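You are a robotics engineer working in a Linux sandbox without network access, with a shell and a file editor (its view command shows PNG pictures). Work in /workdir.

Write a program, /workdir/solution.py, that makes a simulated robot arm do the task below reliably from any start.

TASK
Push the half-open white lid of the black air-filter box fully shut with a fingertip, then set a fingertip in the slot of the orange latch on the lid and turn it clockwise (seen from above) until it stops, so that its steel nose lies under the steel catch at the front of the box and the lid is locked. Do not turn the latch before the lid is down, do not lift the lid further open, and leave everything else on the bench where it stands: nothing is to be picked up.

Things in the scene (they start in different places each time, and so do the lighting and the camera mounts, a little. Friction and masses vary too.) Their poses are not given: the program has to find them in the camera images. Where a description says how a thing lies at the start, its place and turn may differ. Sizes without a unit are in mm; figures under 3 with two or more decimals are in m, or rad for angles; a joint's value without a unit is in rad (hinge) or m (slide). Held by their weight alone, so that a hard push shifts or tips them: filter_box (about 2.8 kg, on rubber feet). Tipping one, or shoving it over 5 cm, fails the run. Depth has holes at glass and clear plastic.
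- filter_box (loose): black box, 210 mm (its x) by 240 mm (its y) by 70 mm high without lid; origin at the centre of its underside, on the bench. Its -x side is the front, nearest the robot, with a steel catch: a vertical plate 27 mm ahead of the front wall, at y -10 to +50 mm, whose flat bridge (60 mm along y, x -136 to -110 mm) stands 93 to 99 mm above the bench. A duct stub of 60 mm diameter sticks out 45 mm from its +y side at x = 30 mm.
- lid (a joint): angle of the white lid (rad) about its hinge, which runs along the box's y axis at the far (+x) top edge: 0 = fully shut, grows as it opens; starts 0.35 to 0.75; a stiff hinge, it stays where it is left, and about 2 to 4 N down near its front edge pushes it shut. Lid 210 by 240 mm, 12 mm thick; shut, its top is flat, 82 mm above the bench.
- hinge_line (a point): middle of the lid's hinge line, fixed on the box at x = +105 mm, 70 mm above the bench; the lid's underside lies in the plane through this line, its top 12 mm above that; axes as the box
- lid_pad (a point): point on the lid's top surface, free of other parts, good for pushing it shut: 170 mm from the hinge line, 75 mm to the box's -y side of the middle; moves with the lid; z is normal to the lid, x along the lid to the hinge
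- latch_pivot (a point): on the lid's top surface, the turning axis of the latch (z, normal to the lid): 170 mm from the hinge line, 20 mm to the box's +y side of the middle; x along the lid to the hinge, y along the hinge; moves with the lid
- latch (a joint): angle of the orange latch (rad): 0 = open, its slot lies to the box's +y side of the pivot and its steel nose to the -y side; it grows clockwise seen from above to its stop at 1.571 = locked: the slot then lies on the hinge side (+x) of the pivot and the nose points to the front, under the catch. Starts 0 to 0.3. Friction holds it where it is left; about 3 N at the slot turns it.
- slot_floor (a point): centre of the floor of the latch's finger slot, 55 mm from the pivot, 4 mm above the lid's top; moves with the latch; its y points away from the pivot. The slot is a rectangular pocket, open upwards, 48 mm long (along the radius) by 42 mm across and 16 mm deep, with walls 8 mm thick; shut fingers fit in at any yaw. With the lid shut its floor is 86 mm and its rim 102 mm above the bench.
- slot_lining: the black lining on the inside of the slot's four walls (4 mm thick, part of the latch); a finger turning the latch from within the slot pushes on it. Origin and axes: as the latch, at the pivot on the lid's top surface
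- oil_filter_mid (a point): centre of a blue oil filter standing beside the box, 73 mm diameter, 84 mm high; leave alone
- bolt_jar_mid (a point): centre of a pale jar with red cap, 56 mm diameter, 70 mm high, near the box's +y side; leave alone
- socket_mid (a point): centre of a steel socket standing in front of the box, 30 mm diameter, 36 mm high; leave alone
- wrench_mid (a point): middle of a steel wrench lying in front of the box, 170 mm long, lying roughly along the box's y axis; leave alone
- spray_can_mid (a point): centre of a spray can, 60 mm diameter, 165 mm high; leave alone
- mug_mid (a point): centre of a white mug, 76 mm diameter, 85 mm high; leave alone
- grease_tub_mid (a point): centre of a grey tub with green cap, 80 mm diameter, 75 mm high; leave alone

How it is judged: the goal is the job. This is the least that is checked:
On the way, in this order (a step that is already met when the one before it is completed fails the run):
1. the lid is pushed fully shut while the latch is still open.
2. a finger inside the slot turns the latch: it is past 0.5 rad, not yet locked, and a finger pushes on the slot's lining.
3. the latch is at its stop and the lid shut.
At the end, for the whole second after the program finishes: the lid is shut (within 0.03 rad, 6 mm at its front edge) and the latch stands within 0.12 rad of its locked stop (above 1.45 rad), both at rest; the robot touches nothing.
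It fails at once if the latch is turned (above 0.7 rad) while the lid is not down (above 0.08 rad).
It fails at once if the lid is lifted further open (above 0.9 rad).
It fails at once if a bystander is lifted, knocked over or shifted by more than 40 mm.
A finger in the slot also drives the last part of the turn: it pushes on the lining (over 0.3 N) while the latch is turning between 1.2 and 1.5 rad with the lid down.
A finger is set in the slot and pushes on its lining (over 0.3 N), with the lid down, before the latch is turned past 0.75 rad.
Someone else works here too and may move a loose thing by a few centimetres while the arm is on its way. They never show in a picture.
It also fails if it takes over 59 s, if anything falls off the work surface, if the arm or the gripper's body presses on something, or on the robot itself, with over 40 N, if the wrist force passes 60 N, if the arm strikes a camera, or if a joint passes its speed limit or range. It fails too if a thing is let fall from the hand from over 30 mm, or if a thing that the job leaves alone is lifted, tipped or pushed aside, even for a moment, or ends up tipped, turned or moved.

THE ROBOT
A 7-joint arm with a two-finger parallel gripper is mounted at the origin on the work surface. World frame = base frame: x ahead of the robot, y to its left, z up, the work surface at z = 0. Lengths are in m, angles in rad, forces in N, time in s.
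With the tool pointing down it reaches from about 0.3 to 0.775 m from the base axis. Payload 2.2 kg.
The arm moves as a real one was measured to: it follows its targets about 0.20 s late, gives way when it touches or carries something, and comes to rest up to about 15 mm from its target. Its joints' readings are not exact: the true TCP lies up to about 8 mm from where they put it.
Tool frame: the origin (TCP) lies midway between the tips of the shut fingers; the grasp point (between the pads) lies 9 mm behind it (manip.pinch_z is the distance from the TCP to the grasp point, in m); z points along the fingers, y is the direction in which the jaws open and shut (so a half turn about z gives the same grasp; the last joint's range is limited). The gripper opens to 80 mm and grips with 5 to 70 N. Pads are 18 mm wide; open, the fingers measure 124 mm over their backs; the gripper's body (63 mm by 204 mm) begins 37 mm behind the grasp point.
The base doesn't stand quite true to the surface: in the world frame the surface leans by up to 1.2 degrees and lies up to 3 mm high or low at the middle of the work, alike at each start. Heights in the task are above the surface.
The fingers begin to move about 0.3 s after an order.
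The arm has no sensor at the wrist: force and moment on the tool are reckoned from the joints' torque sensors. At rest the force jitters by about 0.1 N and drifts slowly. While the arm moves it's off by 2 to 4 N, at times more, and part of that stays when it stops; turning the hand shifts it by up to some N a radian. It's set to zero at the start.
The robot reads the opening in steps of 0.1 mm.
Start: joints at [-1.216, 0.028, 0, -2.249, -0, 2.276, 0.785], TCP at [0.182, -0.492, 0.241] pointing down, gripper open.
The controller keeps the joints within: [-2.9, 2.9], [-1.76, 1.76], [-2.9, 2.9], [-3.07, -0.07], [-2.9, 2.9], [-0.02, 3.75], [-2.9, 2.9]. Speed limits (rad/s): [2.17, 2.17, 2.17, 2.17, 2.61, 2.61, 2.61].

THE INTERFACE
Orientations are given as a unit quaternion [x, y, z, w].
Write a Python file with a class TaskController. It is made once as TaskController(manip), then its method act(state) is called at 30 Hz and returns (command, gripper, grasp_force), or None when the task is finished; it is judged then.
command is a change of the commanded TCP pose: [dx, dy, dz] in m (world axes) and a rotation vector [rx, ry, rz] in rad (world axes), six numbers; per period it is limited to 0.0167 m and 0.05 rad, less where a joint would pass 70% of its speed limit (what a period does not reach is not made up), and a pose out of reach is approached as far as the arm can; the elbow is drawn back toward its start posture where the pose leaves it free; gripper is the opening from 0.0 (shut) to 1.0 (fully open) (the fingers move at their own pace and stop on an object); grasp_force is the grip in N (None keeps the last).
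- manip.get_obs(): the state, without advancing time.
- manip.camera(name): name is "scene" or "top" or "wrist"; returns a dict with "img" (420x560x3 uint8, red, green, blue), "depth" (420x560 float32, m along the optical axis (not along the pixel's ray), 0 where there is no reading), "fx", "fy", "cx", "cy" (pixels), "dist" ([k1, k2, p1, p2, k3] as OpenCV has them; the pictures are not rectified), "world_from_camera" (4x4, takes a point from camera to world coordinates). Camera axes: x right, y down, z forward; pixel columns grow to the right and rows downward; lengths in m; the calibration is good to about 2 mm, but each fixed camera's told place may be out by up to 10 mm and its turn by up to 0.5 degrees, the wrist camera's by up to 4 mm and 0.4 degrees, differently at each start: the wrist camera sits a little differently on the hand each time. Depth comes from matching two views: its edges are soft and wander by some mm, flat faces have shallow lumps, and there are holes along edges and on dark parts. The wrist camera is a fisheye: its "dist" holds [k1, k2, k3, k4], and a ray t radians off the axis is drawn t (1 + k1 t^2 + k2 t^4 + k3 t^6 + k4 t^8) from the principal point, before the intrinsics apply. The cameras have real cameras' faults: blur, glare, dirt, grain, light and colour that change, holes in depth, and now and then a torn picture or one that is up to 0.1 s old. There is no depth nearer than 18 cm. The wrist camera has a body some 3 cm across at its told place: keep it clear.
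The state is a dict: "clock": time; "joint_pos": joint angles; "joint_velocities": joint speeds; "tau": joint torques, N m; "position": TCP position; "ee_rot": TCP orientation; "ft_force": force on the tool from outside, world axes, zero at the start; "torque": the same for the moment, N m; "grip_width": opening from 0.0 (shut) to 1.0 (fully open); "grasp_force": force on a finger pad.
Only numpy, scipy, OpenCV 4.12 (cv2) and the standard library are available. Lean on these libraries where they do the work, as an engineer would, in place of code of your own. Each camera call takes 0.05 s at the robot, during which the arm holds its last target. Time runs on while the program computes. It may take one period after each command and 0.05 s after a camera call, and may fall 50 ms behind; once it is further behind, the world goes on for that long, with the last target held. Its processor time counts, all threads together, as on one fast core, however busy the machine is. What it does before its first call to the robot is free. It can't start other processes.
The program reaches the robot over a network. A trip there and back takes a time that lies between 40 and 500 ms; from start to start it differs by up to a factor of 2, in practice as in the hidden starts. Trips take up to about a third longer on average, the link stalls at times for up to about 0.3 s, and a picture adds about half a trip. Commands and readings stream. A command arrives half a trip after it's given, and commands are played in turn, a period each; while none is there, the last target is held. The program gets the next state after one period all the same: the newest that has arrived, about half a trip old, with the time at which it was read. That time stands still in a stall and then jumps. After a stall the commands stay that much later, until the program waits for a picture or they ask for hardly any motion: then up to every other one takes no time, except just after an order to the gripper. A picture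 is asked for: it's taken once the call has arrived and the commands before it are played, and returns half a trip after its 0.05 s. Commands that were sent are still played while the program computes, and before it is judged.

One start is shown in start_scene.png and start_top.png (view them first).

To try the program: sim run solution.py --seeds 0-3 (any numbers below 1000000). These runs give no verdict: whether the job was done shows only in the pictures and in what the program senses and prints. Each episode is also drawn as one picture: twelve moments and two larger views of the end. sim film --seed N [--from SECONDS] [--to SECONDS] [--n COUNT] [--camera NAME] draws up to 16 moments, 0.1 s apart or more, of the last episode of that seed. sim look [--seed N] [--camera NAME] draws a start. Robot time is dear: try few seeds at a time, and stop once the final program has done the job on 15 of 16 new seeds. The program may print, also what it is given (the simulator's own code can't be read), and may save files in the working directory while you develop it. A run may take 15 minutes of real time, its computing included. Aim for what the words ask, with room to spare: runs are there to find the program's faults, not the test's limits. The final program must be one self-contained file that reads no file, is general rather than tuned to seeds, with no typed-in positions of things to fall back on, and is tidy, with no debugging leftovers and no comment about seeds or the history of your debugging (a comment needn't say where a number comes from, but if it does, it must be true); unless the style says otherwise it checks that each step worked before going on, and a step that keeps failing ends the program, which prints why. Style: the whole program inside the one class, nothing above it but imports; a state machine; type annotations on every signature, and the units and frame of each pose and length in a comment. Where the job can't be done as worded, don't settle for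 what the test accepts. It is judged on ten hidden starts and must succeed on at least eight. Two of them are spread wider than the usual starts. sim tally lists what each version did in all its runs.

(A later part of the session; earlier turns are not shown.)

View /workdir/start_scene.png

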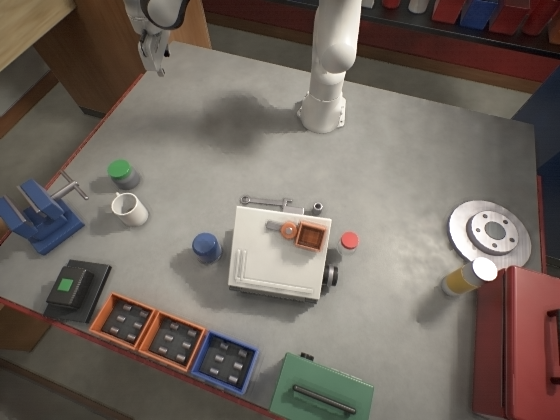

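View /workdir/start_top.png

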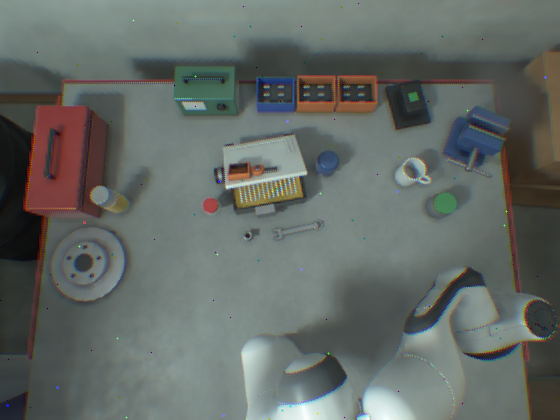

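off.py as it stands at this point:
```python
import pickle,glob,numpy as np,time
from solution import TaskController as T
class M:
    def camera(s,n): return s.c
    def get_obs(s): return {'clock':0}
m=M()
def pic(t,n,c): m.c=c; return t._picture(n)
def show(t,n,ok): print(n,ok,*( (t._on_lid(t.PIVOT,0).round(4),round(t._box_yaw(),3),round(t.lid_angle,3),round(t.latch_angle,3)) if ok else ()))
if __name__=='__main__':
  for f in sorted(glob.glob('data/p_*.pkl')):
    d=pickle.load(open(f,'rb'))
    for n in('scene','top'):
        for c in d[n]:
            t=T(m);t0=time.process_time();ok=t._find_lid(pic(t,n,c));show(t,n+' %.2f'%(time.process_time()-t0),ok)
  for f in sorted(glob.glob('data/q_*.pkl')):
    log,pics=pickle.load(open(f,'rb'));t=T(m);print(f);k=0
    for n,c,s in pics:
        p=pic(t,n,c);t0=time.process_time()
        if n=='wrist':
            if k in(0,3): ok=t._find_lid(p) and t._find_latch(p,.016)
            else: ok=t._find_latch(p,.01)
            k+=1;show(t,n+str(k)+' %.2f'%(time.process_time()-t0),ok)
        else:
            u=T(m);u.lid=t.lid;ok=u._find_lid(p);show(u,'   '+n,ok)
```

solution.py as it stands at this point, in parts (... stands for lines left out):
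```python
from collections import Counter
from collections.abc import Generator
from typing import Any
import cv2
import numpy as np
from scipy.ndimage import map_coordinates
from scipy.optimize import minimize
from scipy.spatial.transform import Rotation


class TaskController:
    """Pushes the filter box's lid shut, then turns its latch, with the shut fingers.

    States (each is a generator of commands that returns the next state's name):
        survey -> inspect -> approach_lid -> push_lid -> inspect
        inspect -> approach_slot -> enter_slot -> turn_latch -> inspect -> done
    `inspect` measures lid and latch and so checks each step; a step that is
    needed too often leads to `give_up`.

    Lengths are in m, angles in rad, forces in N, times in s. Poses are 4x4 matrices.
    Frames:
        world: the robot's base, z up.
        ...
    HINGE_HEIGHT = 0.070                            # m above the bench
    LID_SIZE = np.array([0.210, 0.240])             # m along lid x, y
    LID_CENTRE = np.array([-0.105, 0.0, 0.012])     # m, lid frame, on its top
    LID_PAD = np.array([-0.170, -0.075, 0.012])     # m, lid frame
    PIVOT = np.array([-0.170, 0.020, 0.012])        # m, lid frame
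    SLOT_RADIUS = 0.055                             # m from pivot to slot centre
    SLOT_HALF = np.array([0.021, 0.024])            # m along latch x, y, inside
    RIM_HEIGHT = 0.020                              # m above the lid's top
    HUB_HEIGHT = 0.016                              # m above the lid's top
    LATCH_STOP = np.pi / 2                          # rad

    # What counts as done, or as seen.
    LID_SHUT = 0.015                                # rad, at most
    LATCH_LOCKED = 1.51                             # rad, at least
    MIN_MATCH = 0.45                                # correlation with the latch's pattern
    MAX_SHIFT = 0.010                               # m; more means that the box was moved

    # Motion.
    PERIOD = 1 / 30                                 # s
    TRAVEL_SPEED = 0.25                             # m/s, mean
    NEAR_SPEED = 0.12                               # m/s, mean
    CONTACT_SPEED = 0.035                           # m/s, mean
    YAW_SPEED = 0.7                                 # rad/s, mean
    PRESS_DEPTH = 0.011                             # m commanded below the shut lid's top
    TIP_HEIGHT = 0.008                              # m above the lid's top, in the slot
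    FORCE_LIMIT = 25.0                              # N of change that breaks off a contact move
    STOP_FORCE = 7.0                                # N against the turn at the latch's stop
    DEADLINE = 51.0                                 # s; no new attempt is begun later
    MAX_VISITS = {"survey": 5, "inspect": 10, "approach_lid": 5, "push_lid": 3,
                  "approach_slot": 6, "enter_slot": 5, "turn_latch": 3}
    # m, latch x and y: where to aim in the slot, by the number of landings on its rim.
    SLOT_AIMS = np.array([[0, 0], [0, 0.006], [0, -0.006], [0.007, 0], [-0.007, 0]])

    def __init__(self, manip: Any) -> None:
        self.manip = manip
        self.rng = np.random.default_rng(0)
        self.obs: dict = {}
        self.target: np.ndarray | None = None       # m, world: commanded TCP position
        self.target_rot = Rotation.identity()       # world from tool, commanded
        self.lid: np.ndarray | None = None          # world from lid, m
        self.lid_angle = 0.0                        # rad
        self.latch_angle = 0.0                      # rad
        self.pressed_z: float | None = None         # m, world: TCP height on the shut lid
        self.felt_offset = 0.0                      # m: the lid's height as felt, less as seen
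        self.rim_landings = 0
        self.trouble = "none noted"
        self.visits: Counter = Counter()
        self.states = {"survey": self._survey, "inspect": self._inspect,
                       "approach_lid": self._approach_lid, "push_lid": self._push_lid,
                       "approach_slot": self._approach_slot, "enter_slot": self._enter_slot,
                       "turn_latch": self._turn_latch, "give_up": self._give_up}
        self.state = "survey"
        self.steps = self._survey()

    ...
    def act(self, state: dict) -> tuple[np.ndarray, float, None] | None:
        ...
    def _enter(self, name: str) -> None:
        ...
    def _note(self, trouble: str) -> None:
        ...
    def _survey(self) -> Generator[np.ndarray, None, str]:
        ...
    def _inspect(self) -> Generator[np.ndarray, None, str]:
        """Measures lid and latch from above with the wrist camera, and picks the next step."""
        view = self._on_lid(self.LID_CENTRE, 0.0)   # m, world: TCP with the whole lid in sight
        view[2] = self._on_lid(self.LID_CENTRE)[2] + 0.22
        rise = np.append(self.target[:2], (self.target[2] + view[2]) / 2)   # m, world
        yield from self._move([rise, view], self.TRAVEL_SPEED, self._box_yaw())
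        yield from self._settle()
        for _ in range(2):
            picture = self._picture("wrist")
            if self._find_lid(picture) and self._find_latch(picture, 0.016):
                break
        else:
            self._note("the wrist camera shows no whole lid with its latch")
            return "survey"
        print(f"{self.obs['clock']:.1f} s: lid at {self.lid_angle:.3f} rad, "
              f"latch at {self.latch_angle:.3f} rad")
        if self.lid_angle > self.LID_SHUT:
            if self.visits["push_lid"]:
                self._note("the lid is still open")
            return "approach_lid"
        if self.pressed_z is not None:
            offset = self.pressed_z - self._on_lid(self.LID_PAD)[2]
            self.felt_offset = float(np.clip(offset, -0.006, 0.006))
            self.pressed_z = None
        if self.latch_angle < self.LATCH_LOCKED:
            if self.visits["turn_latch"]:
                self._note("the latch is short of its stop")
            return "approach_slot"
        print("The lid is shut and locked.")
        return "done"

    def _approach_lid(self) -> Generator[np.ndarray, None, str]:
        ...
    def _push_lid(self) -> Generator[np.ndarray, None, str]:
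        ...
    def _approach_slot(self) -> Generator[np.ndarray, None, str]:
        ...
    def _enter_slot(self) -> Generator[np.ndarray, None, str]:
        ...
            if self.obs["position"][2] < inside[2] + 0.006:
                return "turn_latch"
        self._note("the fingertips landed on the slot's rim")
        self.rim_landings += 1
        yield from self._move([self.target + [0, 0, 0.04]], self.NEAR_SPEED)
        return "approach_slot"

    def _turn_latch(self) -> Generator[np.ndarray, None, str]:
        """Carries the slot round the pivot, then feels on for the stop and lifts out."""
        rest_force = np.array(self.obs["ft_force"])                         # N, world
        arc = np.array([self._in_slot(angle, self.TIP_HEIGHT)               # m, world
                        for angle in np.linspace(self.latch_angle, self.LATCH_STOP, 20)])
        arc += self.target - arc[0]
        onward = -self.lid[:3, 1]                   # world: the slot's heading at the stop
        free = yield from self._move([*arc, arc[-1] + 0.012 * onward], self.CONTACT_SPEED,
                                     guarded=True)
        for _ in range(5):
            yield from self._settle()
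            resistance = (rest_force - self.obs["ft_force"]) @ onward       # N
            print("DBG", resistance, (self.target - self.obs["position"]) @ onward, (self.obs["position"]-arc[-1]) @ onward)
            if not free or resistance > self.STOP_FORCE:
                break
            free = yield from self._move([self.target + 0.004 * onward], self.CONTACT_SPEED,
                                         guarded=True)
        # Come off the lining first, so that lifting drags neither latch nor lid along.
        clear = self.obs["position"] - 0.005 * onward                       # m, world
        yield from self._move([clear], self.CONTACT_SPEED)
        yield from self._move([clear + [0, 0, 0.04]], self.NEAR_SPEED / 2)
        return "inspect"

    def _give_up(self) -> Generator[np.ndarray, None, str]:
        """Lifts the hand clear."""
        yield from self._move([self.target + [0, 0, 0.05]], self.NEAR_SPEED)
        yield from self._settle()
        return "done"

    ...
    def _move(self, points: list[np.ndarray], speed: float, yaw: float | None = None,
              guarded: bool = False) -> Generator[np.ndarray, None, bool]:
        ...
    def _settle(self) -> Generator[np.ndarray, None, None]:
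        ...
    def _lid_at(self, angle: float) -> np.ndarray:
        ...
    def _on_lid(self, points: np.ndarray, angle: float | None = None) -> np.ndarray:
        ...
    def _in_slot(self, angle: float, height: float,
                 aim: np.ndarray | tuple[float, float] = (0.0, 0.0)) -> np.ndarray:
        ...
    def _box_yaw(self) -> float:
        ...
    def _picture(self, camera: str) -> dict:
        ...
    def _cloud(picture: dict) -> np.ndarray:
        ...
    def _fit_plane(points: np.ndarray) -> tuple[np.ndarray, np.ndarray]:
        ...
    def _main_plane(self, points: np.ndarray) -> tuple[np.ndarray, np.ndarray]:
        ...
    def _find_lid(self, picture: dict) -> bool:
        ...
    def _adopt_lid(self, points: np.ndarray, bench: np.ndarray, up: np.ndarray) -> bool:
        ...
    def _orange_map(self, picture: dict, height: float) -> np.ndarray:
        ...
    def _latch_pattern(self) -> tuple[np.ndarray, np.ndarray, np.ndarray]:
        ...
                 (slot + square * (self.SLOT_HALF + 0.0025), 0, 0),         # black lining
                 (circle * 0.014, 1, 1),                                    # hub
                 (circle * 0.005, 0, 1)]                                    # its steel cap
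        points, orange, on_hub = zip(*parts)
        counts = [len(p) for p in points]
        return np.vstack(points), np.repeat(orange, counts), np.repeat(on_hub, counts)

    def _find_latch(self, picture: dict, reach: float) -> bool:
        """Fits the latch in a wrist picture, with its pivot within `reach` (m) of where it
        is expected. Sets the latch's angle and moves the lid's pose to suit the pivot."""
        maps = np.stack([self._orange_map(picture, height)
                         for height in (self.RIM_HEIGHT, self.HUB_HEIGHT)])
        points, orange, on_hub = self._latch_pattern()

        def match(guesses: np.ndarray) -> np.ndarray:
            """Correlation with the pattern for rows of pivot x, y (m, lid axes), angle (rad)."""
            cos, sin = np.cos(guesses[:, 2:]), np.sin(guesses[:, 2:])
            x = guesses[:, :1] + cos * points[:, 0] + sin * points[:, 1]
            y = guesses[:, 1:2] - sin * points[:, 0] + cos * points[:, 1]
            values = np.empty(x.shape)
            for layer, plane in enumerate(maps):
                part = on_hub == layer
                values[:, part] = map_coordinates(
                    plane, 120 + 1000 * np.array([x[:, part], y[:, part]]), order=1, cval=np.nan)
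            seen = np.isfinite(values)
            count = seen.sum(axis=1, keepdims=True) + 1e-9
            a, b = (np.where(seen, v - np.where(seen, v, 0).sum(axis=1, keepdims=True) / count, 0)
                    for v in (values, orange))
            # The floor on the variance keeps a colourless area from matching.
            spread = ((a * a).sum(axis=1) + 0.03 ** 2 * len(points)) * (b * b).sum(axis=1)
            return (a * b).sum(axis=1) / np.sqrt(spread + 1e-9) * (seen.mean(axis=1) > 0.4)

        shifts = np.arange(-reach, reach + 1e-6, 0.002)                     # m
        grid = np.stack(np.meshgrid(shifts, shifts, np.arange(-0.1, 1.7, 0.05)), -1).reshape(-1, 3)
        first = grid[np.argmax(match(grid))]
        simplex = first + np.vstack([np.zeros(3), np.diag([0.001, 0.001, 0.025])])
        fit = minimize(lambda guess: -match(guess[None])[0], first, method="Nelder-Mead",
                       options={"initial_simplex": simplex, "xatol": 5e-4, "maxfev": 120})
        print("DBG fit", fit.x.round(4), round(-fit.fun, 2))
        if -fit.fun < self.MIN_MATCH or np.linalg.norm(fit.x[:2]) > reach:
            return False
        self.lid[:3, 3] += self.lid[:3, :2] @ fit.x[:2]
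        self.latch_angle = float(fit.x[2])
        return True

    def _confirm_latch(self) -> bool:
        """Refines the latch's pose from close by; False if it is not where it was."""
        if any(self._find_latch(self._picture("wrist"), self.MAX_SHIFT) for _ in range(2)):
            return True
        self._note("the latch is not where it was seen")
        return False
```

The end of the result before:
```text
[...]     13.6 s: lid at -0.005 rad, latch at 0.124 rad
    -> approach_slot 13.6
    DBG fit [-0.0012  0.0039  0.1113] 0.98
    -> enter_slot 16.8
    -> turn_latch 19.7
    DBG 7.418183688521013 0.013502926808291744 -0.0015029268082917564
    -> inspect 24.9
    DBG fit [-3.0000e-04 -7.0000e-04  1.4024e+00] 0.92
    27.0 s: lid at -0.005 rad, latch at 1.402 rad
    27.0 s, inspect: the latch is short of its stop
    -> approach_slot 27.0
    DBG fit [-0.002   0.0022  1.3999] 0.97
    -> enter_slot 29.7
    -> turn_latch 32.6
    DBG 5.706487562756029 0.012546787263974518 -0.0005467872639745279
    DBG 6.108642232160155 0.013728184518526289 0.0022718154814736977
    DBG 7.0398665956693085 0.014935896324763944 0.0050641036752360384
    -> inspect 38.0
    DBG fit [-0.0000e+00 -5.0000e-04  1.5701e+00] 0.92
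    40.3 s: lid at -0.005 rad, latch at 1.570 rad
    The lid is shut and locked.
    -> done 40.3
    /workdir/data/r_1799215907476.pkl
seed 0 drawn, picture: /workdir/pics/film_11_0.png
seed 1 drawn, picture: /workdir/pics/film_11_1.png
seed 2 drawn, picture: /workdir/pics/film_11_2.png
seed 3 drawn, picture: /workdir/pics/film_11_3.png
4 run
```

```bash
cd /workdir; cat > v5.py <<'E'
import pickle,glob,sys,numpy as np,cv2
np.set_printoptions(precision=1,suppress=True,linewidth=200)
fs=sorted(glob.glob('data/r_*.pkl'))[-int(sys.argv[1]):]
cols=[]
for j,f in enumerate(fs):
    log,pics=pickle.load(open(f,'rb'))
    P=[p for p in pics if p[0]=='wrist']
    sel=[P[2],P[3],P[4],P[-1]]
    cols.append(np.vstack([p[2]['img'][...,::-1] for p in sel]))
    if str(j) in sys.argv[2:]:
      print(f)
      for i,(st,p,s,L) in enumerate(log):
        if i%6==0 and s in('turn_latch','enter_slot'):
            f_=lambda q:((q-L[:3,3])@L[:3,:3]-[-.17,.02,.012])*1000
            print(s[:4],'%.2f'%st['clock'],f_(p),f_(st['position']),st['ft_force']@L[:3,:3])
cv2.imwrite('pics/a.png',np.hstack(cols))
E
python v5.py 4 0 1 2
```

View /workdir/pics/a.png

```text
data/r_1799215895686.pkl
ente 17.40 [16.3 48.9 49.5] [15.8 48.5 52.4] [-7.7 -1.3 -0. ]
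ente 17.59 [15.2 50.5 40.7] [15.9 48.4 52.4] [-7.8 -1.4 -0.3]
ente 17.81 [14.  52.3 31.1] [15.5 49.  50.3] [-8.1 -0.8  0.3]
ente 18.00 [13.3 53.3 25.6] [13.9 50.8 42.3] [-7.3 -0.8  0.8]
ente 18.19 [13.3 53.4 25.5] [12.5 52.7 32.6] [-7.  -1.1 -0.1]
ente 18.38 [13.3 53.4 25.5] [12.  53.6 26.8] [-6.9 -2.1 -0.1]
ente 18.57 [13.3 53.4 25.5] [12.  53.5 25.9] [-6.8 -2.3  0.5]
ente 18.81 [13.3 53.4 24.8] [12.1 53.4 25.9] [-6.9 -2.2  0.3]
ente 19.00 [13.3 53.4 17.2] [12.1 53.3 25.9] [-6.9 -2.4  0.2]
ente 19.18 [13.3 53.4  8. ] [12.2 53.3 25.9] [-7.  -2.2  0.3]
ente 19.37 [13.3 53.4  5.5] [12.4 53.3 23. ] [-7.7 -2.6 -0.4]
ente 19.60 [13.3 53.4  5.5] [11.7 53.3 12.3] [-5.9 -0.6  0.1]
ente 19.78 [13.3 53.4  5.5] [11.  53.2  6.3] [-6.3 -0.8  1.1]
ente 20.00 [13.3 53.4  5.5] [11.1 53.2  5.7] [-6.4 -0.8  1.3]
turn 20.53 [14.4 53.1  5.5] [11.1 53.2  5.7] [-6.3 -0.8  1.2]
turn 20.76 [18.3 51.8  5.5] [11.1 53.2  5.7] [-6.3 -0.7  1.3]
turn 20.92 [24.2 49.4  5.5] [11.2 52.9  5.7] [-6.6 -0.6  1. ]
turn 21.15 [31.4 45.1  5.5] [12.8 51.6  6.5] [-7.  -0.6  0.7]
turn 21.36 [38.7 39.   5.5] [18.7 49.4  7.6] [-8.   0.1  1.7]
turn 21.54 [45.3 31.1  5.5] [25.3 46.5  7.4] [-10.4   0.8   1.7]
turn 21.76 [50.4 22.   5.5] [29.3 42.8  7.2] [-11.3   2.8   0.8]
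turn 21.95 [53.5 12.5  5.5] [32.8 37.5  7.1] [-12.4   2.7   1.9]
turn 22.15 [54.9  3.6  5.5] [37.  30.8  6.7] [-12.9   4.7   2.1]
turn 22.36 [55.  -3.8  5.5] [41.1 24.3  6.3] [-11.7   5.8   1.3]
turn 22.54 [55.  -9.2  5.5] [43.3 18.8  5.9] [-11.1   5.3   1.2]
turn 22.75 [ 55.  -11.8   5.5] [44.5 13.7  5.7] [-10.2   5.3  -0. ]
turn 22.93 [ 55.  -12.    5.5] [45.   7.7  5.5] [-10.6   6.    0.5]
turn 23.16 [ 55.  -12.    5.5] [44.6  2.8  5.4] [-10.6   4.4   1. ]
turn 23.35 [ 55.  -12.    5.5] [44.5  1.6  5.4] [-11.    4.8   1.1]
turn 23.55 [ 55.  -12.1   5.5] [44.5  1.6  5.4] [-11.1   4.8   1.2]
turn 23.75 [ 55.  -14.2   5.5] [44.5  1.6  5.4] [-11.1   4.8   1.1]
turn 23.93 [ 55.  -16.    5.5] [44.5  1.4  5.4] [-11.1   5.1   1. ]
turn 24.06 [ 55.  -16.    5.5] [44.3  0.7  5.3] [-11.    4.9   0.6]
turn 24.36 [ 55.  -16.    5.5] [43.8 -1.7  5.2] [-10.8   4.6   1.5]
turn 24.50 [ 55.  -16.    5.5] [43.8 -1.8  5.2] [-10.9   4.5   1.6]
turn 24.75 [ 55.  -16.5   5.5] [43.8 -1.8  5.2] [-11.    4.5   1.6]
turn 24.94 [ 55.  -19.1   5.5] [43.8 -1.8  5.2] [-10.9   4.6   1.6]
turn 25.15 [ 55.  -20.    5.5] [43.7 -2.5  5.2] [-11.2   5.    1.6]
turn 25.33 [ 55.  -20.    5.5] [43.2 -4.1  5.1] [-12.3   5.4   2.3]
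turn 25.56 [ 55.  -20.    5.5] [43.  -4.7  5.1] [-11.8   5.9   2.4]
turn 25.72 [ 55.  -20.    5.5] [43.  -4.7  5.1] [-11.8   5.9   2.5]
turn 25.78 [ 55.  -20.    5.5] [43.  -4.7  5.1] [-11.7   5.9   2.5]
turn 26.14 [ 55.  -21.8   5.5] [43.  -4.7  5.1] [-11.8   5.8   2.5]
turn 26.36 [ 55.  -23.9   5.5] [43.  -4.7  5.1] [-11.8   5.8   2.5]
turn 26.56 [ 55.  -24.    5.5] [43.  -4.8  5.1] [-11.9   7.    2.4]
turn 26.75 [ 55.  -24.    5.5] [43.  -4.9  5.1] [-11.9   7.    2.2]
turn 26.92 [ 55.  -24.    5.5] [42.9 -4.9  5.1] [-11.9   7.    2.2]
turn 27.15 [ 54.9 -23.9   5.5] [42.9 -4.9  5.1] [-11.9   7.    2.2]
turn 27.34 [ 52.5 -19.    5.4] [42.9 -4.9  5.1] [-11.9   7.1   2.3]
turn 27.53 [ 48.2 -10.4   5.3] [42.9 -4.9  5.1] [-11.9   6.8   2.3]
turn 27.75 [44.3 -2.6  5.1] [43.  -4.6  5.1] [-11.3   3.7   1.7]
turn 27.95 [43.   0.1  5.4] [43.  -4.1  5.1] [-8.6  0.2  0.4]
turn 28.14 [43.1  0.1 15.5] [43.1 -3.4  5.1] [-6.9 -1.5 -0.6]
turn 28.36 [43.3  0.1 32.1] [43.2 -2.2  5.1] [-7.  -1.9 -0.5]
turn 28.42 [43.5  0.  44.1] [43.2 -2.1  5.2] [-7.  -1.9 -0.7]
data/r_1799215897229.pkl
ente 18.12 [14.4 49.2 54.1] [13.5 48.5 56.1] [-0.2 -0.2 -1. ]
ente 18.32 [13.7 50.6 46. ] [13.5 48.5 56.1] [-0.2 -0.1 -0.9]
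ente 18.56 [12.7 52.4 36.1] [13.6 48.6 56. ] [-0.3 -0.1 -0.8]
ente 18.76 [12.1 53.6 29.6] [12.8 49.6 51.5] [-0.3  0.3 -0.7]
ente 18.94 [12.  53.7 29.1] [11.4 51.2 42.4] [-0.3  1.5  0. ]
ente 19.13 [12.  53.7 29.1] [10.4 52.7 33.4] [-0.8  1.3 -0.6]
ente 19.36 [12.  53.7 29.1] [10.  53.1 29.4] [-0.5  1.8 -0.3]
ente 19.54 [12.  53.7 28.9] [10.2 52.9 29.4] [-0.6  1.9 -0.3]
ente 19.74 [12.  53.7 22.4] [10.3 52.9 29.4] [-0.7  1.8 -0.2]
ente 19.93 [12.  53.7 12.9] [10.3 52.8 29.4] [-0.6  1.9 -0.3]
ente 20.15 [12.  53.7  9.1] [10.4 52.8 29.3] [-0.8  1.8 -0.3]
ente 20.33 [12.  53.7  9.1] [10.7 52.9 25.3] [-0.8  1.5 -0.1]
ente 20.52 [12.  53.7  9.1] [10.2 52.7 16.1] [-0.1  0.8 -0.8]
ente 20.75 [12.  53.7  9.1] [ 9.6 52.4  9.3] [-0.1  1.  -0.9]
turn 20.96 [12.1 53.7  9.1] [ 9.7 52.4  9.1] [-0.   1.  -0.7]
turn 21.60 [14.1 53.1  9.1] [ 9.8 52.4  9.1] [-0.1  1.2 -0.7]
turn 21.77 [18.8 51.7  9.1] [ 9.8 52.3  9.1] [-0.1  1.2 -0.7]
turn 21.99 [25.3 48.8  9.1] [10.2 51.6  9.1] [ 0.2  0.9 -1. ]
turn 22.20 [32.7 44.2  9.1] [12.  49.8  9.7] [-0.5  1.8 -1. ]
turn 22.38 [40.  37.7  9.1] [16.7 48.2 10.8] [ 0.3  1.1 -0.8]
turn 22.57 [46.4 29.5  9.1] [22.4 46.2 10.8] [-0.2 -0.7 -1.4]
turn 22.80 [51.1 20.2  9.1] [26.8 43.1 10.5] [-4.7  1.1  1.2]
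turn 22.98 [53.9 10.8  9.1] [30.3 38.7 10.4] [-5.3  2.3  1.7]
turn 23.19 [54.9  2.1  9.1] [35.9 32.1 10. ] [-5.4  4.3  2.2]
turn 23.39 [55.  -4.9  9.1] [40.8 25.7  9.9] [-4.5  6.   1.4]
turn 23.60 [55.  -9.8  9.1] [44.8 16.4  9.7] [-4.5  5.1  1.9]
turn 23.80 [ 55.  -12.    9.1] [46.3  9.   9.3] [-7.1  4.2  4. ]
turn 24.00 [ 55.  -12.    9.1] [46.5  5.2  8.9] [-7.6  5.6  5.4]
turn 24.16 [ 55.  -12.    9.1] [46.6  3.4  8.6] [-7.4  6.   6. ]
turn 24.39 [ 55.  -12.    9.1] [46.8  2.3  8.4] [-6.7  5.8  5.4]
turn 24.53 [ 55.  -12.    9.1] [46.8  2.2  8.4] [-6.5  5.8  5.3]
turn 24.77 [ 55.  -13.8   9.1] [46.8  2.2  8.4] [-6.6  5.8  5.4]
turn 24.99 [ 55.  -15.9   9.1] [46.8  2.2  8.4] [-6.6  5.9  5.5]
turn 25.18 [ 55.  -16.    9.1] [46.9  1.3  8.3] [-6.1  6.1  4.8]
turn 25.38 [ 55.  -16.    9.1] [47.2 -0.6  8.1] [-6.1  6.   3.9]
turn 25.59 [ 55.  -16.    9.1] [47.4 -1.8  7.9] [-5.9  5.9  3.8]
turn 25.79 [ 55.  -16.1   9.1] [47.5 -2.1  7.9] [-5.8  5.8  3.5]
turn 25.98 [ 55.  -18.2   9.1] [47.5 -2.2  7.9] [-5.7  5.8  3.5]
turn 26.19 [ 55.  -20.    9.1] [47.5 -2.2  7.9] [-5.7  5.9  3.6]
turn 26.36 [ 55.  -20.    9.1] [47.6 -2.8  7.9] [-5.9  6.   3.5]
turn 26.58 [ 55.  -20.    9.1] [48.  -5.   7.7] [-5.7  4.9  2.5]
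turn 26.79 [ 55.  -20.    9.1] [48.3 -6.3  7.6] [-5.4  4.2  2.4]
turn 26.98 [ 55.  -20.5   9.1] [48.3 -6.4  7.6] [-5.5  4.1  2.5]
turn 27.18 [ 55.  -23.1   9.1] [48.3 -6.4  7.6] [-5.5  4.1  2.5]
turn 27.39 [ 55.  -24.    9.1] [48.4 -6.6  7.6] [-5.5  4.3  2.6]
turn 27.58 [ 55.  -24.    9.1] [48.5 -7.2  7.5] [-5.7  5.6  2.9]
turn 27.79 [ 55.  -24.    9.1] [48.5 -7.2  7.5] [-5.7  5.8  3.1]
turn 27.96 [ 55.  -24.    9.1] [48.5 -7.2  7.5] [-5.7  5.7  3.1]
turn 28.18 [ 55.  -25.3   9.1] [48.5 -7.2  7.5] [-5.6  5.7  3.1]
turn 28.36 [ 55.  -27.7   9.1] [48.5 -7.2  7.5] [-5.7  5.7  3.1]
turn 28.59 [ 55.  -28.    9.1] [48.4 -7.3  7.5] [-5.7  6.4  3.4]
turn 28.79 [ 55.  -28.    9.1] [48.4 -7.4  7.5] [-5.9  7.3  3.9]
turn 28.99 [ 55.  -28.    9.1] [48.4 -7.4  7.4] [-5.9  7.5  4. ]
turn 29.17 [ 55.  -28.    9.1] [48.4 -7.4  7.4] [-6.   7.5  4.1]
turn 29.36 [ 55.  -29.3   9.1] [48.4 -7.4  7.4] [-6.   7.5  4. ]
turn 29.60 [ 55.  -31.7   9.1] [48.4 -7.4  7.4] [-6.   7.4  4.1]
turn 29.76 [ 54.6 -30.2   9. ] [48.4 -7.5  7.4] [-6.2  8.   4.3]
turn 29.98 [ 53.  -22.8   8.6] [48.4 -7.6  7.4] [-6.8  8.8  5. ]
turn 30.20 [ 50.8 -13.1   8. ] [48.4 -7.4  7.4] [-6.1  7.6  4.8]
turn 30.39 [49.  -5.1  7.6] [48.3 -7.1  7.4] [-4.8  4.6  4.6]
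turn 30.60 [48.4 -2.4  7.7] [48.1 -6.7  7.4] [-2.5  1.   3.5]
turn 30.63 [48.6 -2.5 17.8] [48.1 -6.6  7.4] [-2.1  0.4  3.2]
turn 30.99 [48.9 -2.6 34.4] [47.7 -5.4  7.4] [ 0.1 -2.2  1.1]
turn 31.15 [49.1 -2.7 46.4] [47.7 -5.1  7.4] [ 0.1 -2.   1. ]
data/r_1799215907476.pkl
ente 16.98 [ 7.9 51.  51.2] [ 6.9 50.7 52.9] [ 0.1 -1.9 -0.1]
ente 17.17 [ 7.3 52.2 43. ] [ 6.9 50.7 52.9] [ 0.2 -1.8 -0.1]
ente 17.37 [ 6.6 53.6 33.2] [ 7.  50.7 52.9] [-0.1 -1.7  0.2]
ente 17.60 [ 6.1 54.6 26.7] [ 6.5 51.7 48.5] [ 0.1 -1.3  0.1]
ente 17.79 [ 6.1 54.7 26.2] [ 5.3 53.1 39.3] [-0.1 -0.5 -0.2]
ente 17.99 [ 6.1 54.7 26.2] [ 4.6 54.3 30.2] [-0.1  0.1 -0.5]
ente 18.18 [ 6.1 54.7 26.2] [ 4.3 54.6 26.7] [ 0.2 -0.9 -0.2]
ente 18.39 [ 6.1 54.7 26. ] [ 4.5 54.5 26.6] [ 0.4 -1.1  0.1]
ente 18.59 [ 6.1 54.7 19.5] [ 4.5 54.4 26.6] [ 0.5 -1.1 -0.1]
ente 18.80 [ 6.1 54.7 10. ] [ 4.5 54.4 26.6] [ 0.5 -0.9 -0.2]
ente 18.94 [ 6.1 54.7  6.2] [ 4.8 54.4 25.8] [ 0.6 -0.9  0.2]
ente 19.20 [ 6.1 54.7  6.2] [ 4.7 54.4 16. ] [-0.2 -1.4 -0.6]
ente 19.38 [ 6.1 54.7  6.2] [ 3.9 54.2  8.3] [-0.8 -1.9  0.2]
ente 19.58 [ 6.1 54.7  6.2] [ 3.7 54.1  6.4] [-0.6 -1.8  0.4]
turn 20.19 [ 6.8 54.6  6.2] [ 3.9 54.1  6.4] [-0.8 -1.7  0.4]
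turn 20.42 [10.  54.1  6.2] [ 3.9 54.1  6.4] [-0.9 -1.7  0.3]
turn 20.59 [15.5 52.7  6.2] [ 3.9 54.   6.4] [-0.7 -1.6  0.3]
turn 20.80 [22.5 50.2  6.2] [ 4.1 53.5  6.5] [-1.1 -1.5  0.1]
turn 21.02 [30.3 45.9  6.2] [ 6.8 52.3  7.5] [-1.4 -0.7 -0.9]
turn 21.22 [38.  39.7  6.2] [13.  51.   8.3] [-2.3 -1.2 -0.4]
turn 21.41 [44.7 32.   6.2] [18.3 48.9  8.1] [-5.2 -1.2  1.9]
turn 21.62 [49.9 23.1  6.2] [21.8 45.9  8. ] [-6.9 -1.3  1.7]
turn 21.82 [53.2 13.8  6.2] [27.  39.6  7.8] [-6.9  0.3  3.1]
turn 22.02 [54.7  5.1  6.2] [32.  33.2  7.3] [-7.7  2.8  2. ]
turn 22.17 [55.  -2.4  6.2] [35.2 29.   7. ] [-7.1  2.9  0.7]
turn 22.36 [55.  -8.   6.2] [39.1 21.7  6.5] [-6.5  4.1  1.7]
turn 22.59 [ 55.  -11.3   6.2] [41.4 12.4  6.1] [-6.8  4.2  0.8]
turn 22.78 [ 55.  -12.    6.2] [41.7  6.7  5.9] [-7.4  4.8  1.5]
turn 22.96 [ 55.  -12.    6.2] [41.6  3.4  5.7] [-7.7  5.5  2.6]
turn 23.19 [ 55.  -12.    6.2] [41.5  1.7  5.5] [-7.8  6.   2.9]
turn 23.42 [ 55.  -12.    6.2] [41.5  1.5  5.5] [-7.2  5.8  2.5]
turn 23.59 [ 54.2 -10.9   6.2] [41.5  1.5  5.5] [-7.2  5.8  2.3]
turn 23.81 [49.2 -4.1  5.9] [41.5  1.4  5.5] [-7.4  5.9  2.4]
turn 24.02 [43.6  3.6  5.6] [41.5  1.4  5.5] [-7.4  5.9  2.5]
turn 24.20 [41.5  6.5  5.8] [41.4  1.7  5.5] [-4.8  4.   1.1]
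turn 24.39 [41.6  6.5 15.9] [41.4  2.3  5.5] [-1.2  1.3 -0.6]
turn 24.59 [41.8  6.4 32.5] [41.2  3.7  5.5] [-0.4  0.3 -0.9]
turn 24.82 [42.   6.3 44.5] [41.5  4.5  6.4] [-0.8  0.2 -2.1]
ente 29.32 [56.2  7.  53.1] [55.2  6.  52.9] [-1.5 -0.4 -1.3]
ente 29.88 [55.8  7.5 47.6] [55.2  6.3 52.9] [-1.2 -0.3 -1.2]
ente 30.11 [55.1  8.3 38. ] [55.2  6.3 53. ] [-1.2 -0.4 -1.1]
ente 30.31 [54.4  9.1 29.2] [55.3  6.6 51.7] [-1.  -0.8 -1.2]
ente 30.50 [54.2  9.4 26.2] [54.4  7.3 44.7] [-1.1 -1.2 -2.2]
ente 30.69 [54.2  9.4 26.2] [53.3  8.1 34.8] [-1.6 -0.9 -1.7]
ente 30.87 [54.2  9.4 26.2] [52.9  8.7 28.2] [-1.9 -0.5 -1. ]
ente 31.09 [54.2  9.4 26.2] [52.9  8.8 26.5] [-1.8 -0.3 -0.4]
ente 31.32 [54.2  9.4 24.7] [53.   8.9 26.6] [-1.8 -0.4 -0.4]
ente 31.51 [54.2  9.4 16.2] [53.   9.  26.6] [-1.8 -0.4 -0.4]
ente 31.71 [54.2  9.4  7.7] [53.1  9.  26.4] [-1.9 -0.5 -0.2]
ente 31.91 [54.2  9.4  6.2] [53.2  9.2 21.8] [-1.6 -0.5 -0.6]
ente 32.11 [54.2  9.4  6.2] [52.6  9.2 12.5] [-1.4  0.2 -1.1]
ente 32.32 [54.2  9.4  6.2] [52.   9.2  6.7] [-2.  -0.2 -1.9]
ente 32.51 [54.2  9.4  6.2] [52.1  9.3  6.4] [-2.3 -0.6 -1.7]
turn 33.16 [54.6  6.9  6.2] [52.2  9.4  6.5] [-2.2 -0.6 -1.6]
turn 33.33 [55.  -2.1  6.2] [52.2  9.4  6.5] [-2.2 -0.5 -1.6]
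turn 33.55 [ 55.  -10.6   6.2] [52.2  9.2  6.5] [-2.1 -0.5 -1.7]
turn 33.75 [ 55.  -12.    6.2] [52.6  5.7  6.4] [-2.5  0.4 -2.6]
turn 33.96 [ 55.  -12.    6.2] [52.6  1.5  6.1] [-6.2  4.6  1.9]
turn 34.14 [ 55.  -12.    6.2] [52.4  0.7  6. ] [-6.6  5.1  2.3]
turn 34.36 [ 55.  -12.    6.2] [52.4  0.5  6. ] [-6.5  5.2  2.4]
turn 34.56 [ 55.  -13.8   6.2] [52.4  0.5  6. ] [-6.6  5.3  2.4]
turn 34.73 [ 55.  -15.9   6.2] [52.4  0.5  6. ] [-6.5  5.2  2.4]
turn 34.90 [ 55.  -16.    6.2] [52.3  0.3  6. ] [-6.6  5.4  2.4]
turn 35.15 [ 55.  -16.    6.2] [51.8 -1.7  5.9] [-7.1  5.7  2.6]
turn 35.35 [ 55.  -16.    6.2] [51.5 -2.3  5.9] [-7.1  5.5  2.5]
turn 35.53 [ 55.  -16.1   6.2] [51.5 -2.3  5.9] [-7.2  5.6  2.5]
turn 35.74 [ 55.  -18.2   6.2] [51.5 -2.3  5.9] [-7.1  5.6  2.4]
turn 35.97 [ 55.  -20.    6.2] [51.5 -2.3  5.9] [-7.2  5.6  2.4]
turn 36.15 [ 55.  -20.    6.2] [51.3 -3.   5.9] [-8.   5.9  2.7]
turn 36.34 [ 55.  -20.    6.2] [50.7 -4.5  5.9] [-8.5  6.3  2.9]
turn 36.55 [ 55.  -20.    6.2] [50.6 -5.1  5.8] [-8.3  6.5  2.8]
turn 36.75 [ 54.8 -19.3   6.2] [50.6 -5.1  5.8] [-8.3  6.5  2.9]
turn 36.92 [ 53.2 -11.7   6. ] [50.6 -5.1  5.8] [-8.4  6.5  2.8]
turn 37.14 [51.1 -2.6  5.9] [50.6 -5.1  5.8] [-8.2  6.5  2.8]
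turn 37.37 [50.6 -0.1  6.9] [50.5 -5.   5.8] [-7.9  5.9  2.9]
turn 37.55 [50.8 -0.1 18.8] [50.5 -4.6  5.8] [-4.2  2.7 -0. ]
turn 37.75 [51.  -0.2 35.5] [50.9 -3.6  6. ] [-2.7 -0.1 -2.7]
turn 37.96 [51.1 -0.2 45.6] [50.9 -1.9  6.1] [-3.1 -0.2 -2.7]
```

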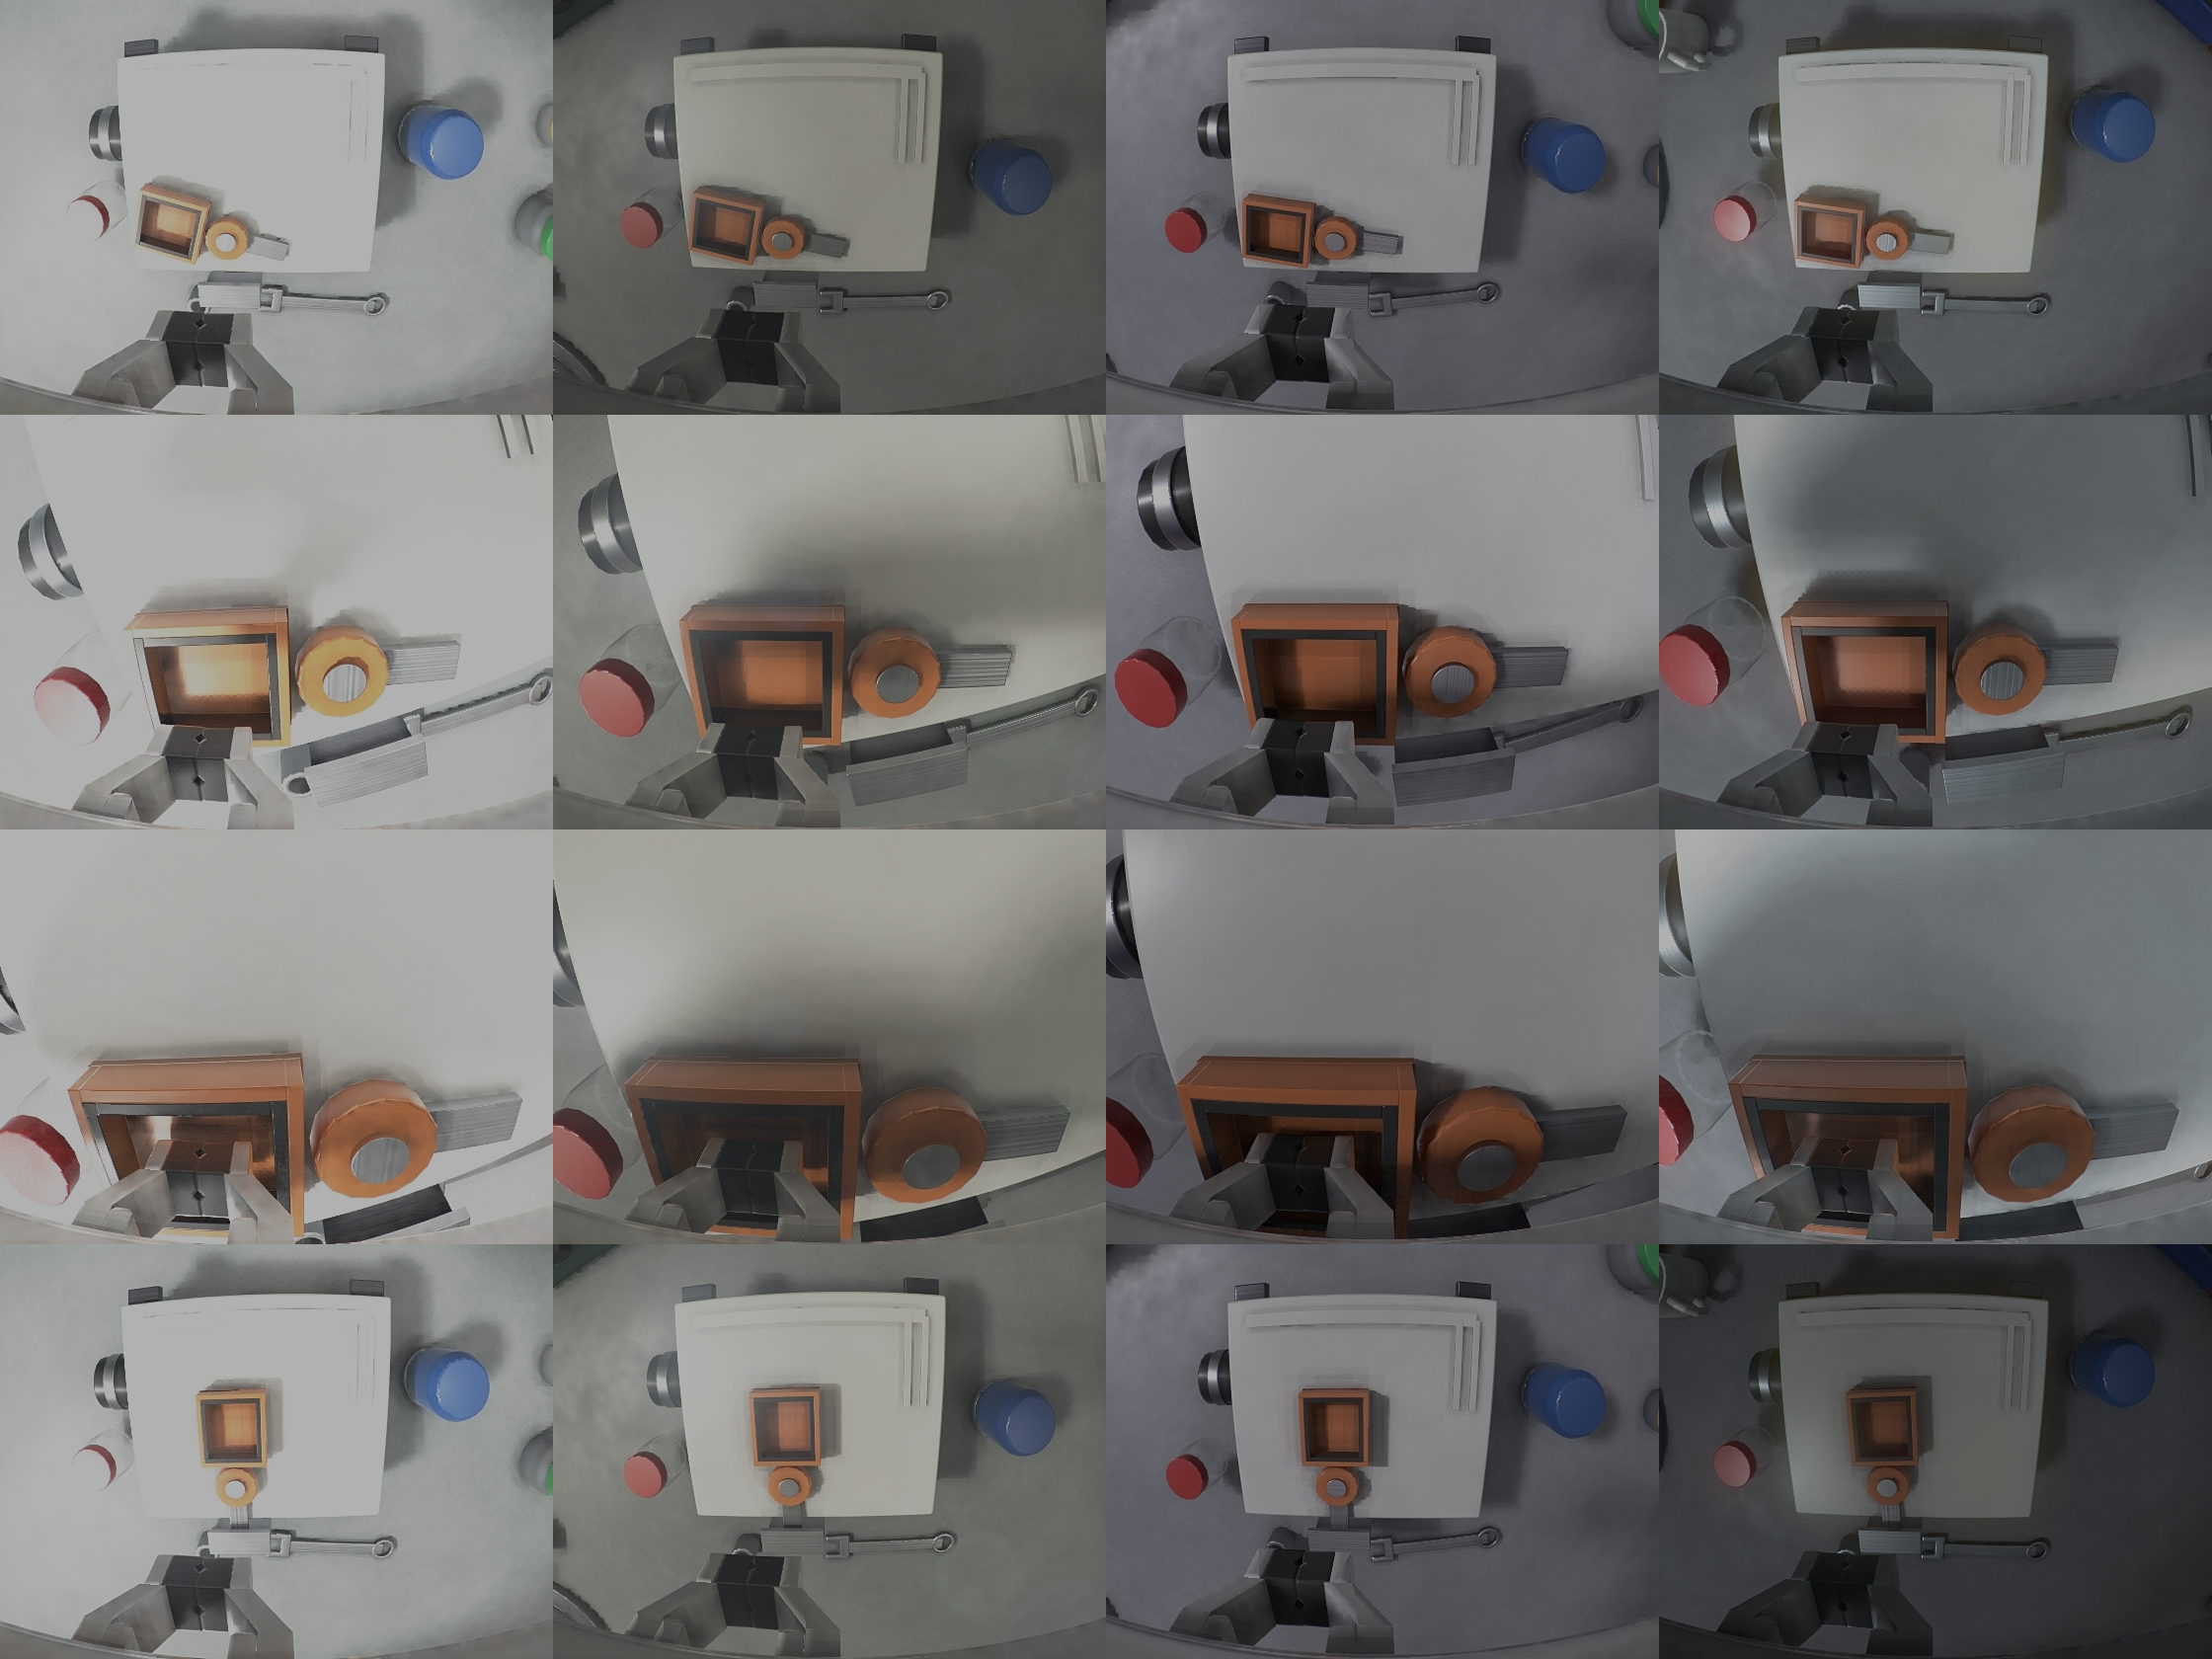

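```bash
cd /workdir; python - <<'E'
s=open('solution.py').read()
a=s.index("    def _turn_latch(");b=s.index("    def _give_up(")
s=s[:a]+'''    def _turn_latch(self) -> Generator[np.ndarray, None, str]:
        """Draws the slot round the pivot, steps on until it moves no more, and lifts out."""
        rest_force = np.array(self.obs["ft_force"])                         # N, world
        trim = self.target - self._in_slot(self.latch_angle, self.TIP_HEIGHT)   # m, world
        arc = [trim + self._in_slot(angle, self.TIP_HEIGHT, (self.LEAD, 0.0))   # m, world
               for angle in np.linspace(self.latch_angle, self.LATCH_STOP, 20)]
        onward = -self.lid[:3, 1]                   # world: the slot's heading at the stop
        pushing = yield from self._move(arc, self.CONTACT_SPEED, guarded=True)
        yield from self._settle()
        for _ in range(4):
            if not pushing or (rest_force - self.obs["ft_force"]) @ onward > self.TURN_FORCE:
                break
            before = np.array(self.obs["position"])                         # m, world
            yield from self._move([self.target + 0.006 * onward], self.CONTACT_SPEED)
            yield from self._settle()
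            pushing = (self.obs["position"] - before) @ onward > 0.002
            print("DBG", np.round([(rest_force - self.obs["ft_force"]) @ onward, 1000*(self.obs["position"] - before) @ onward, 1000*(self.obs["position"]-self._on_lid(self.PIVOT)) @ onward,1000*(self.obs["position"]-self._on_lid(self.PIVOT)) @ self.lid[:3,0]],1))
        # Come off the lining first, so that lifting drags neither latch nor lid along.
        clear = self.obs["position"] - 0.006 * onward                       # m, world
        yield from self._move([clear], self.CONTACT_SPEED)
        yield from self._move([clear + [0, 0, 0.04]], self.NEAR_SPEED / 2)
        return "inspect"

'''+s[b:]
s=s.replace("""    STOP_FORCE = 7.0                                # N against the turn at the latch's stop
""","""    TURN_FORCE = 12.0                               # N on the latch at which to push no further
""")
s=s.replace("""    FORCE_LIMIT = 25.0 ""","""    LEAD = 0.022                                    # m along latch x: the slot's play + the arm's give
    FORCE_LIMIT = 25.0 """)
s=s.replace("""    MAX_SHIFT = 0.010                               # m; more means that the box was moved
""","""    MAX_SHIFT = 0.016                               # m from the expected pivot, at most
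""")
s=s.replace("self._find_latch(picture, 0.016)","self._find_latch(picture)").replace('self._find_latch(self._picture("wrist"), self.MAX_SHIFT)','self._find_latch(self._picture("wrist"))')
s=s.replace('''    def _find_latch(self, picture: dict, reach: float) -> bool:
        """Fits the latch in a wrist picture, with its pivot within `reach` (m) of where it
        is expected. Sets the latch's angle and moves the lid's pose to suit the pivot."""''','''    def _find_latch(self, picture: dict) -> bool:
        """Fits the latch in a wrist picture, near where it is expected.

        Sets the latch's angle and moves the lid's pose to suit the pivot.
        """''')
s=s.replace("np.arange(-reach, reach + 1e-6, 0.002)                     # m","np.linspace(-self.MAX_SHIFT, self.MAX_SHIFT, 17)           # m").replace("np.linalg.norm(fit.x[:2]) > reach","np.linalg.norm(fit.x[:2]) > self.MAX_SHIFT")
s=s.replace("""        view = self._on_lid(self.LID_CENTRE, 0.0)   # m, world: TCP with the whole lid in sight
""","""        # Each failed look is followed by one from a little aside, which moves the glare.
        aside = (0.0, 0.04, -0.04)[self.failed_looks % 3]                   # m, lid y
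        view = self._on_lid(self.LID_CENTRE + [0, aside, 0], 0.0)           # m, world
""")
s=s.replace("""            self._note("the wrist camera shows no whole lid with its latch")
""","""            self._note("the wrist camera shows no whole lid with its latch")
            self.failed_looks += 1
""")
s=s.replace("        self.rim_landings = 0\n","        self.rim_landings = 0\n        self.failed_looks = 0\n")
open('solution.py','w').write(s)
E
cat > off2.py <<'E'
# false-match test: displace the believed lid and see what score the close-ups give
import pickle,glob,numpy as np,io,contextlib,sys
from off import *
rng=np.random.default_rng(1)
for f in sorted(glob.glob('data/r_*.pkl'))[:4]:
    log,pics=pickle.load(open(f,'rb'))
    for n,state,p,obs,L in pics:
        if state not in('approach_lid','approach_slot'): continue
        out=[]
        for k in range(12):
            a=rng.uniform(0,6.28);r=rng.uniform(.02,.05)
            t=T(m);t.lid=L.copy();t.lid[:2,3]+=r*np.array([np.cos(a),np.sin(a)])
            b=io.StringIO()
            with contextlib.redirect_stdout(b): ok=t._find_latch(p)
            out.append(b.getvalue().split()[-1]+('*%d'%(1000*np.linalg.norm(t.lid[:2,3]-L[:2,3])) if ok else ''))
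        print(state,*out)
E
python off2.py
```

```text
approach_lid 0.26 0.45*57 0.43 0.26 0.87 0.25 0.39 0.43 0.29 0.36 0.25 0.37
approach_slot 0.29 0.41 0.4 0.42 0.34 0.34 0.3 0.42 0.24 0.43 0.27 0.43
approach_lid 0.52 0.27 0.47*37 0.47 0.3 0.31 0.97*5 0.27 0.29 0.47*40 0.31 0.34
approach_slot 0.28 0.71 0.25 0.24 0.26 0.26 0.46 0.26 0.57*34 0.26 0.91 0.34
approach_lid 0.59 0.57*35 0.29 0.32 0.27 0.92 0.32 0.93 0.62 0.26 0.57*34 0.26
approach_slot 0.34 0.27 0.47*25 0.98 0.39 0.28 0.29 0.27 0.31 0.27 0.29 0.45
approach_slot 0.0 0.38 0.52 0.43 0.39 0.36 0.36 0.38 0.0 0.3 0.2 0.0
approach_lid 0.34 0.25 0.35 0.54*41 0.3 0.55 0.25 0.34 0.26 0.26 0.26 0.26
approach_slot 0.37 0.26 0.26 0.29 0.49*25 0.25 0.24 0.5*24 0.26 0.28 0.44 0.5*24
approach_slot 0.44 0.24 0.44 0.44 0.43 0.9 0.43 0.44 0.0 0.27 0.23 0.91
```

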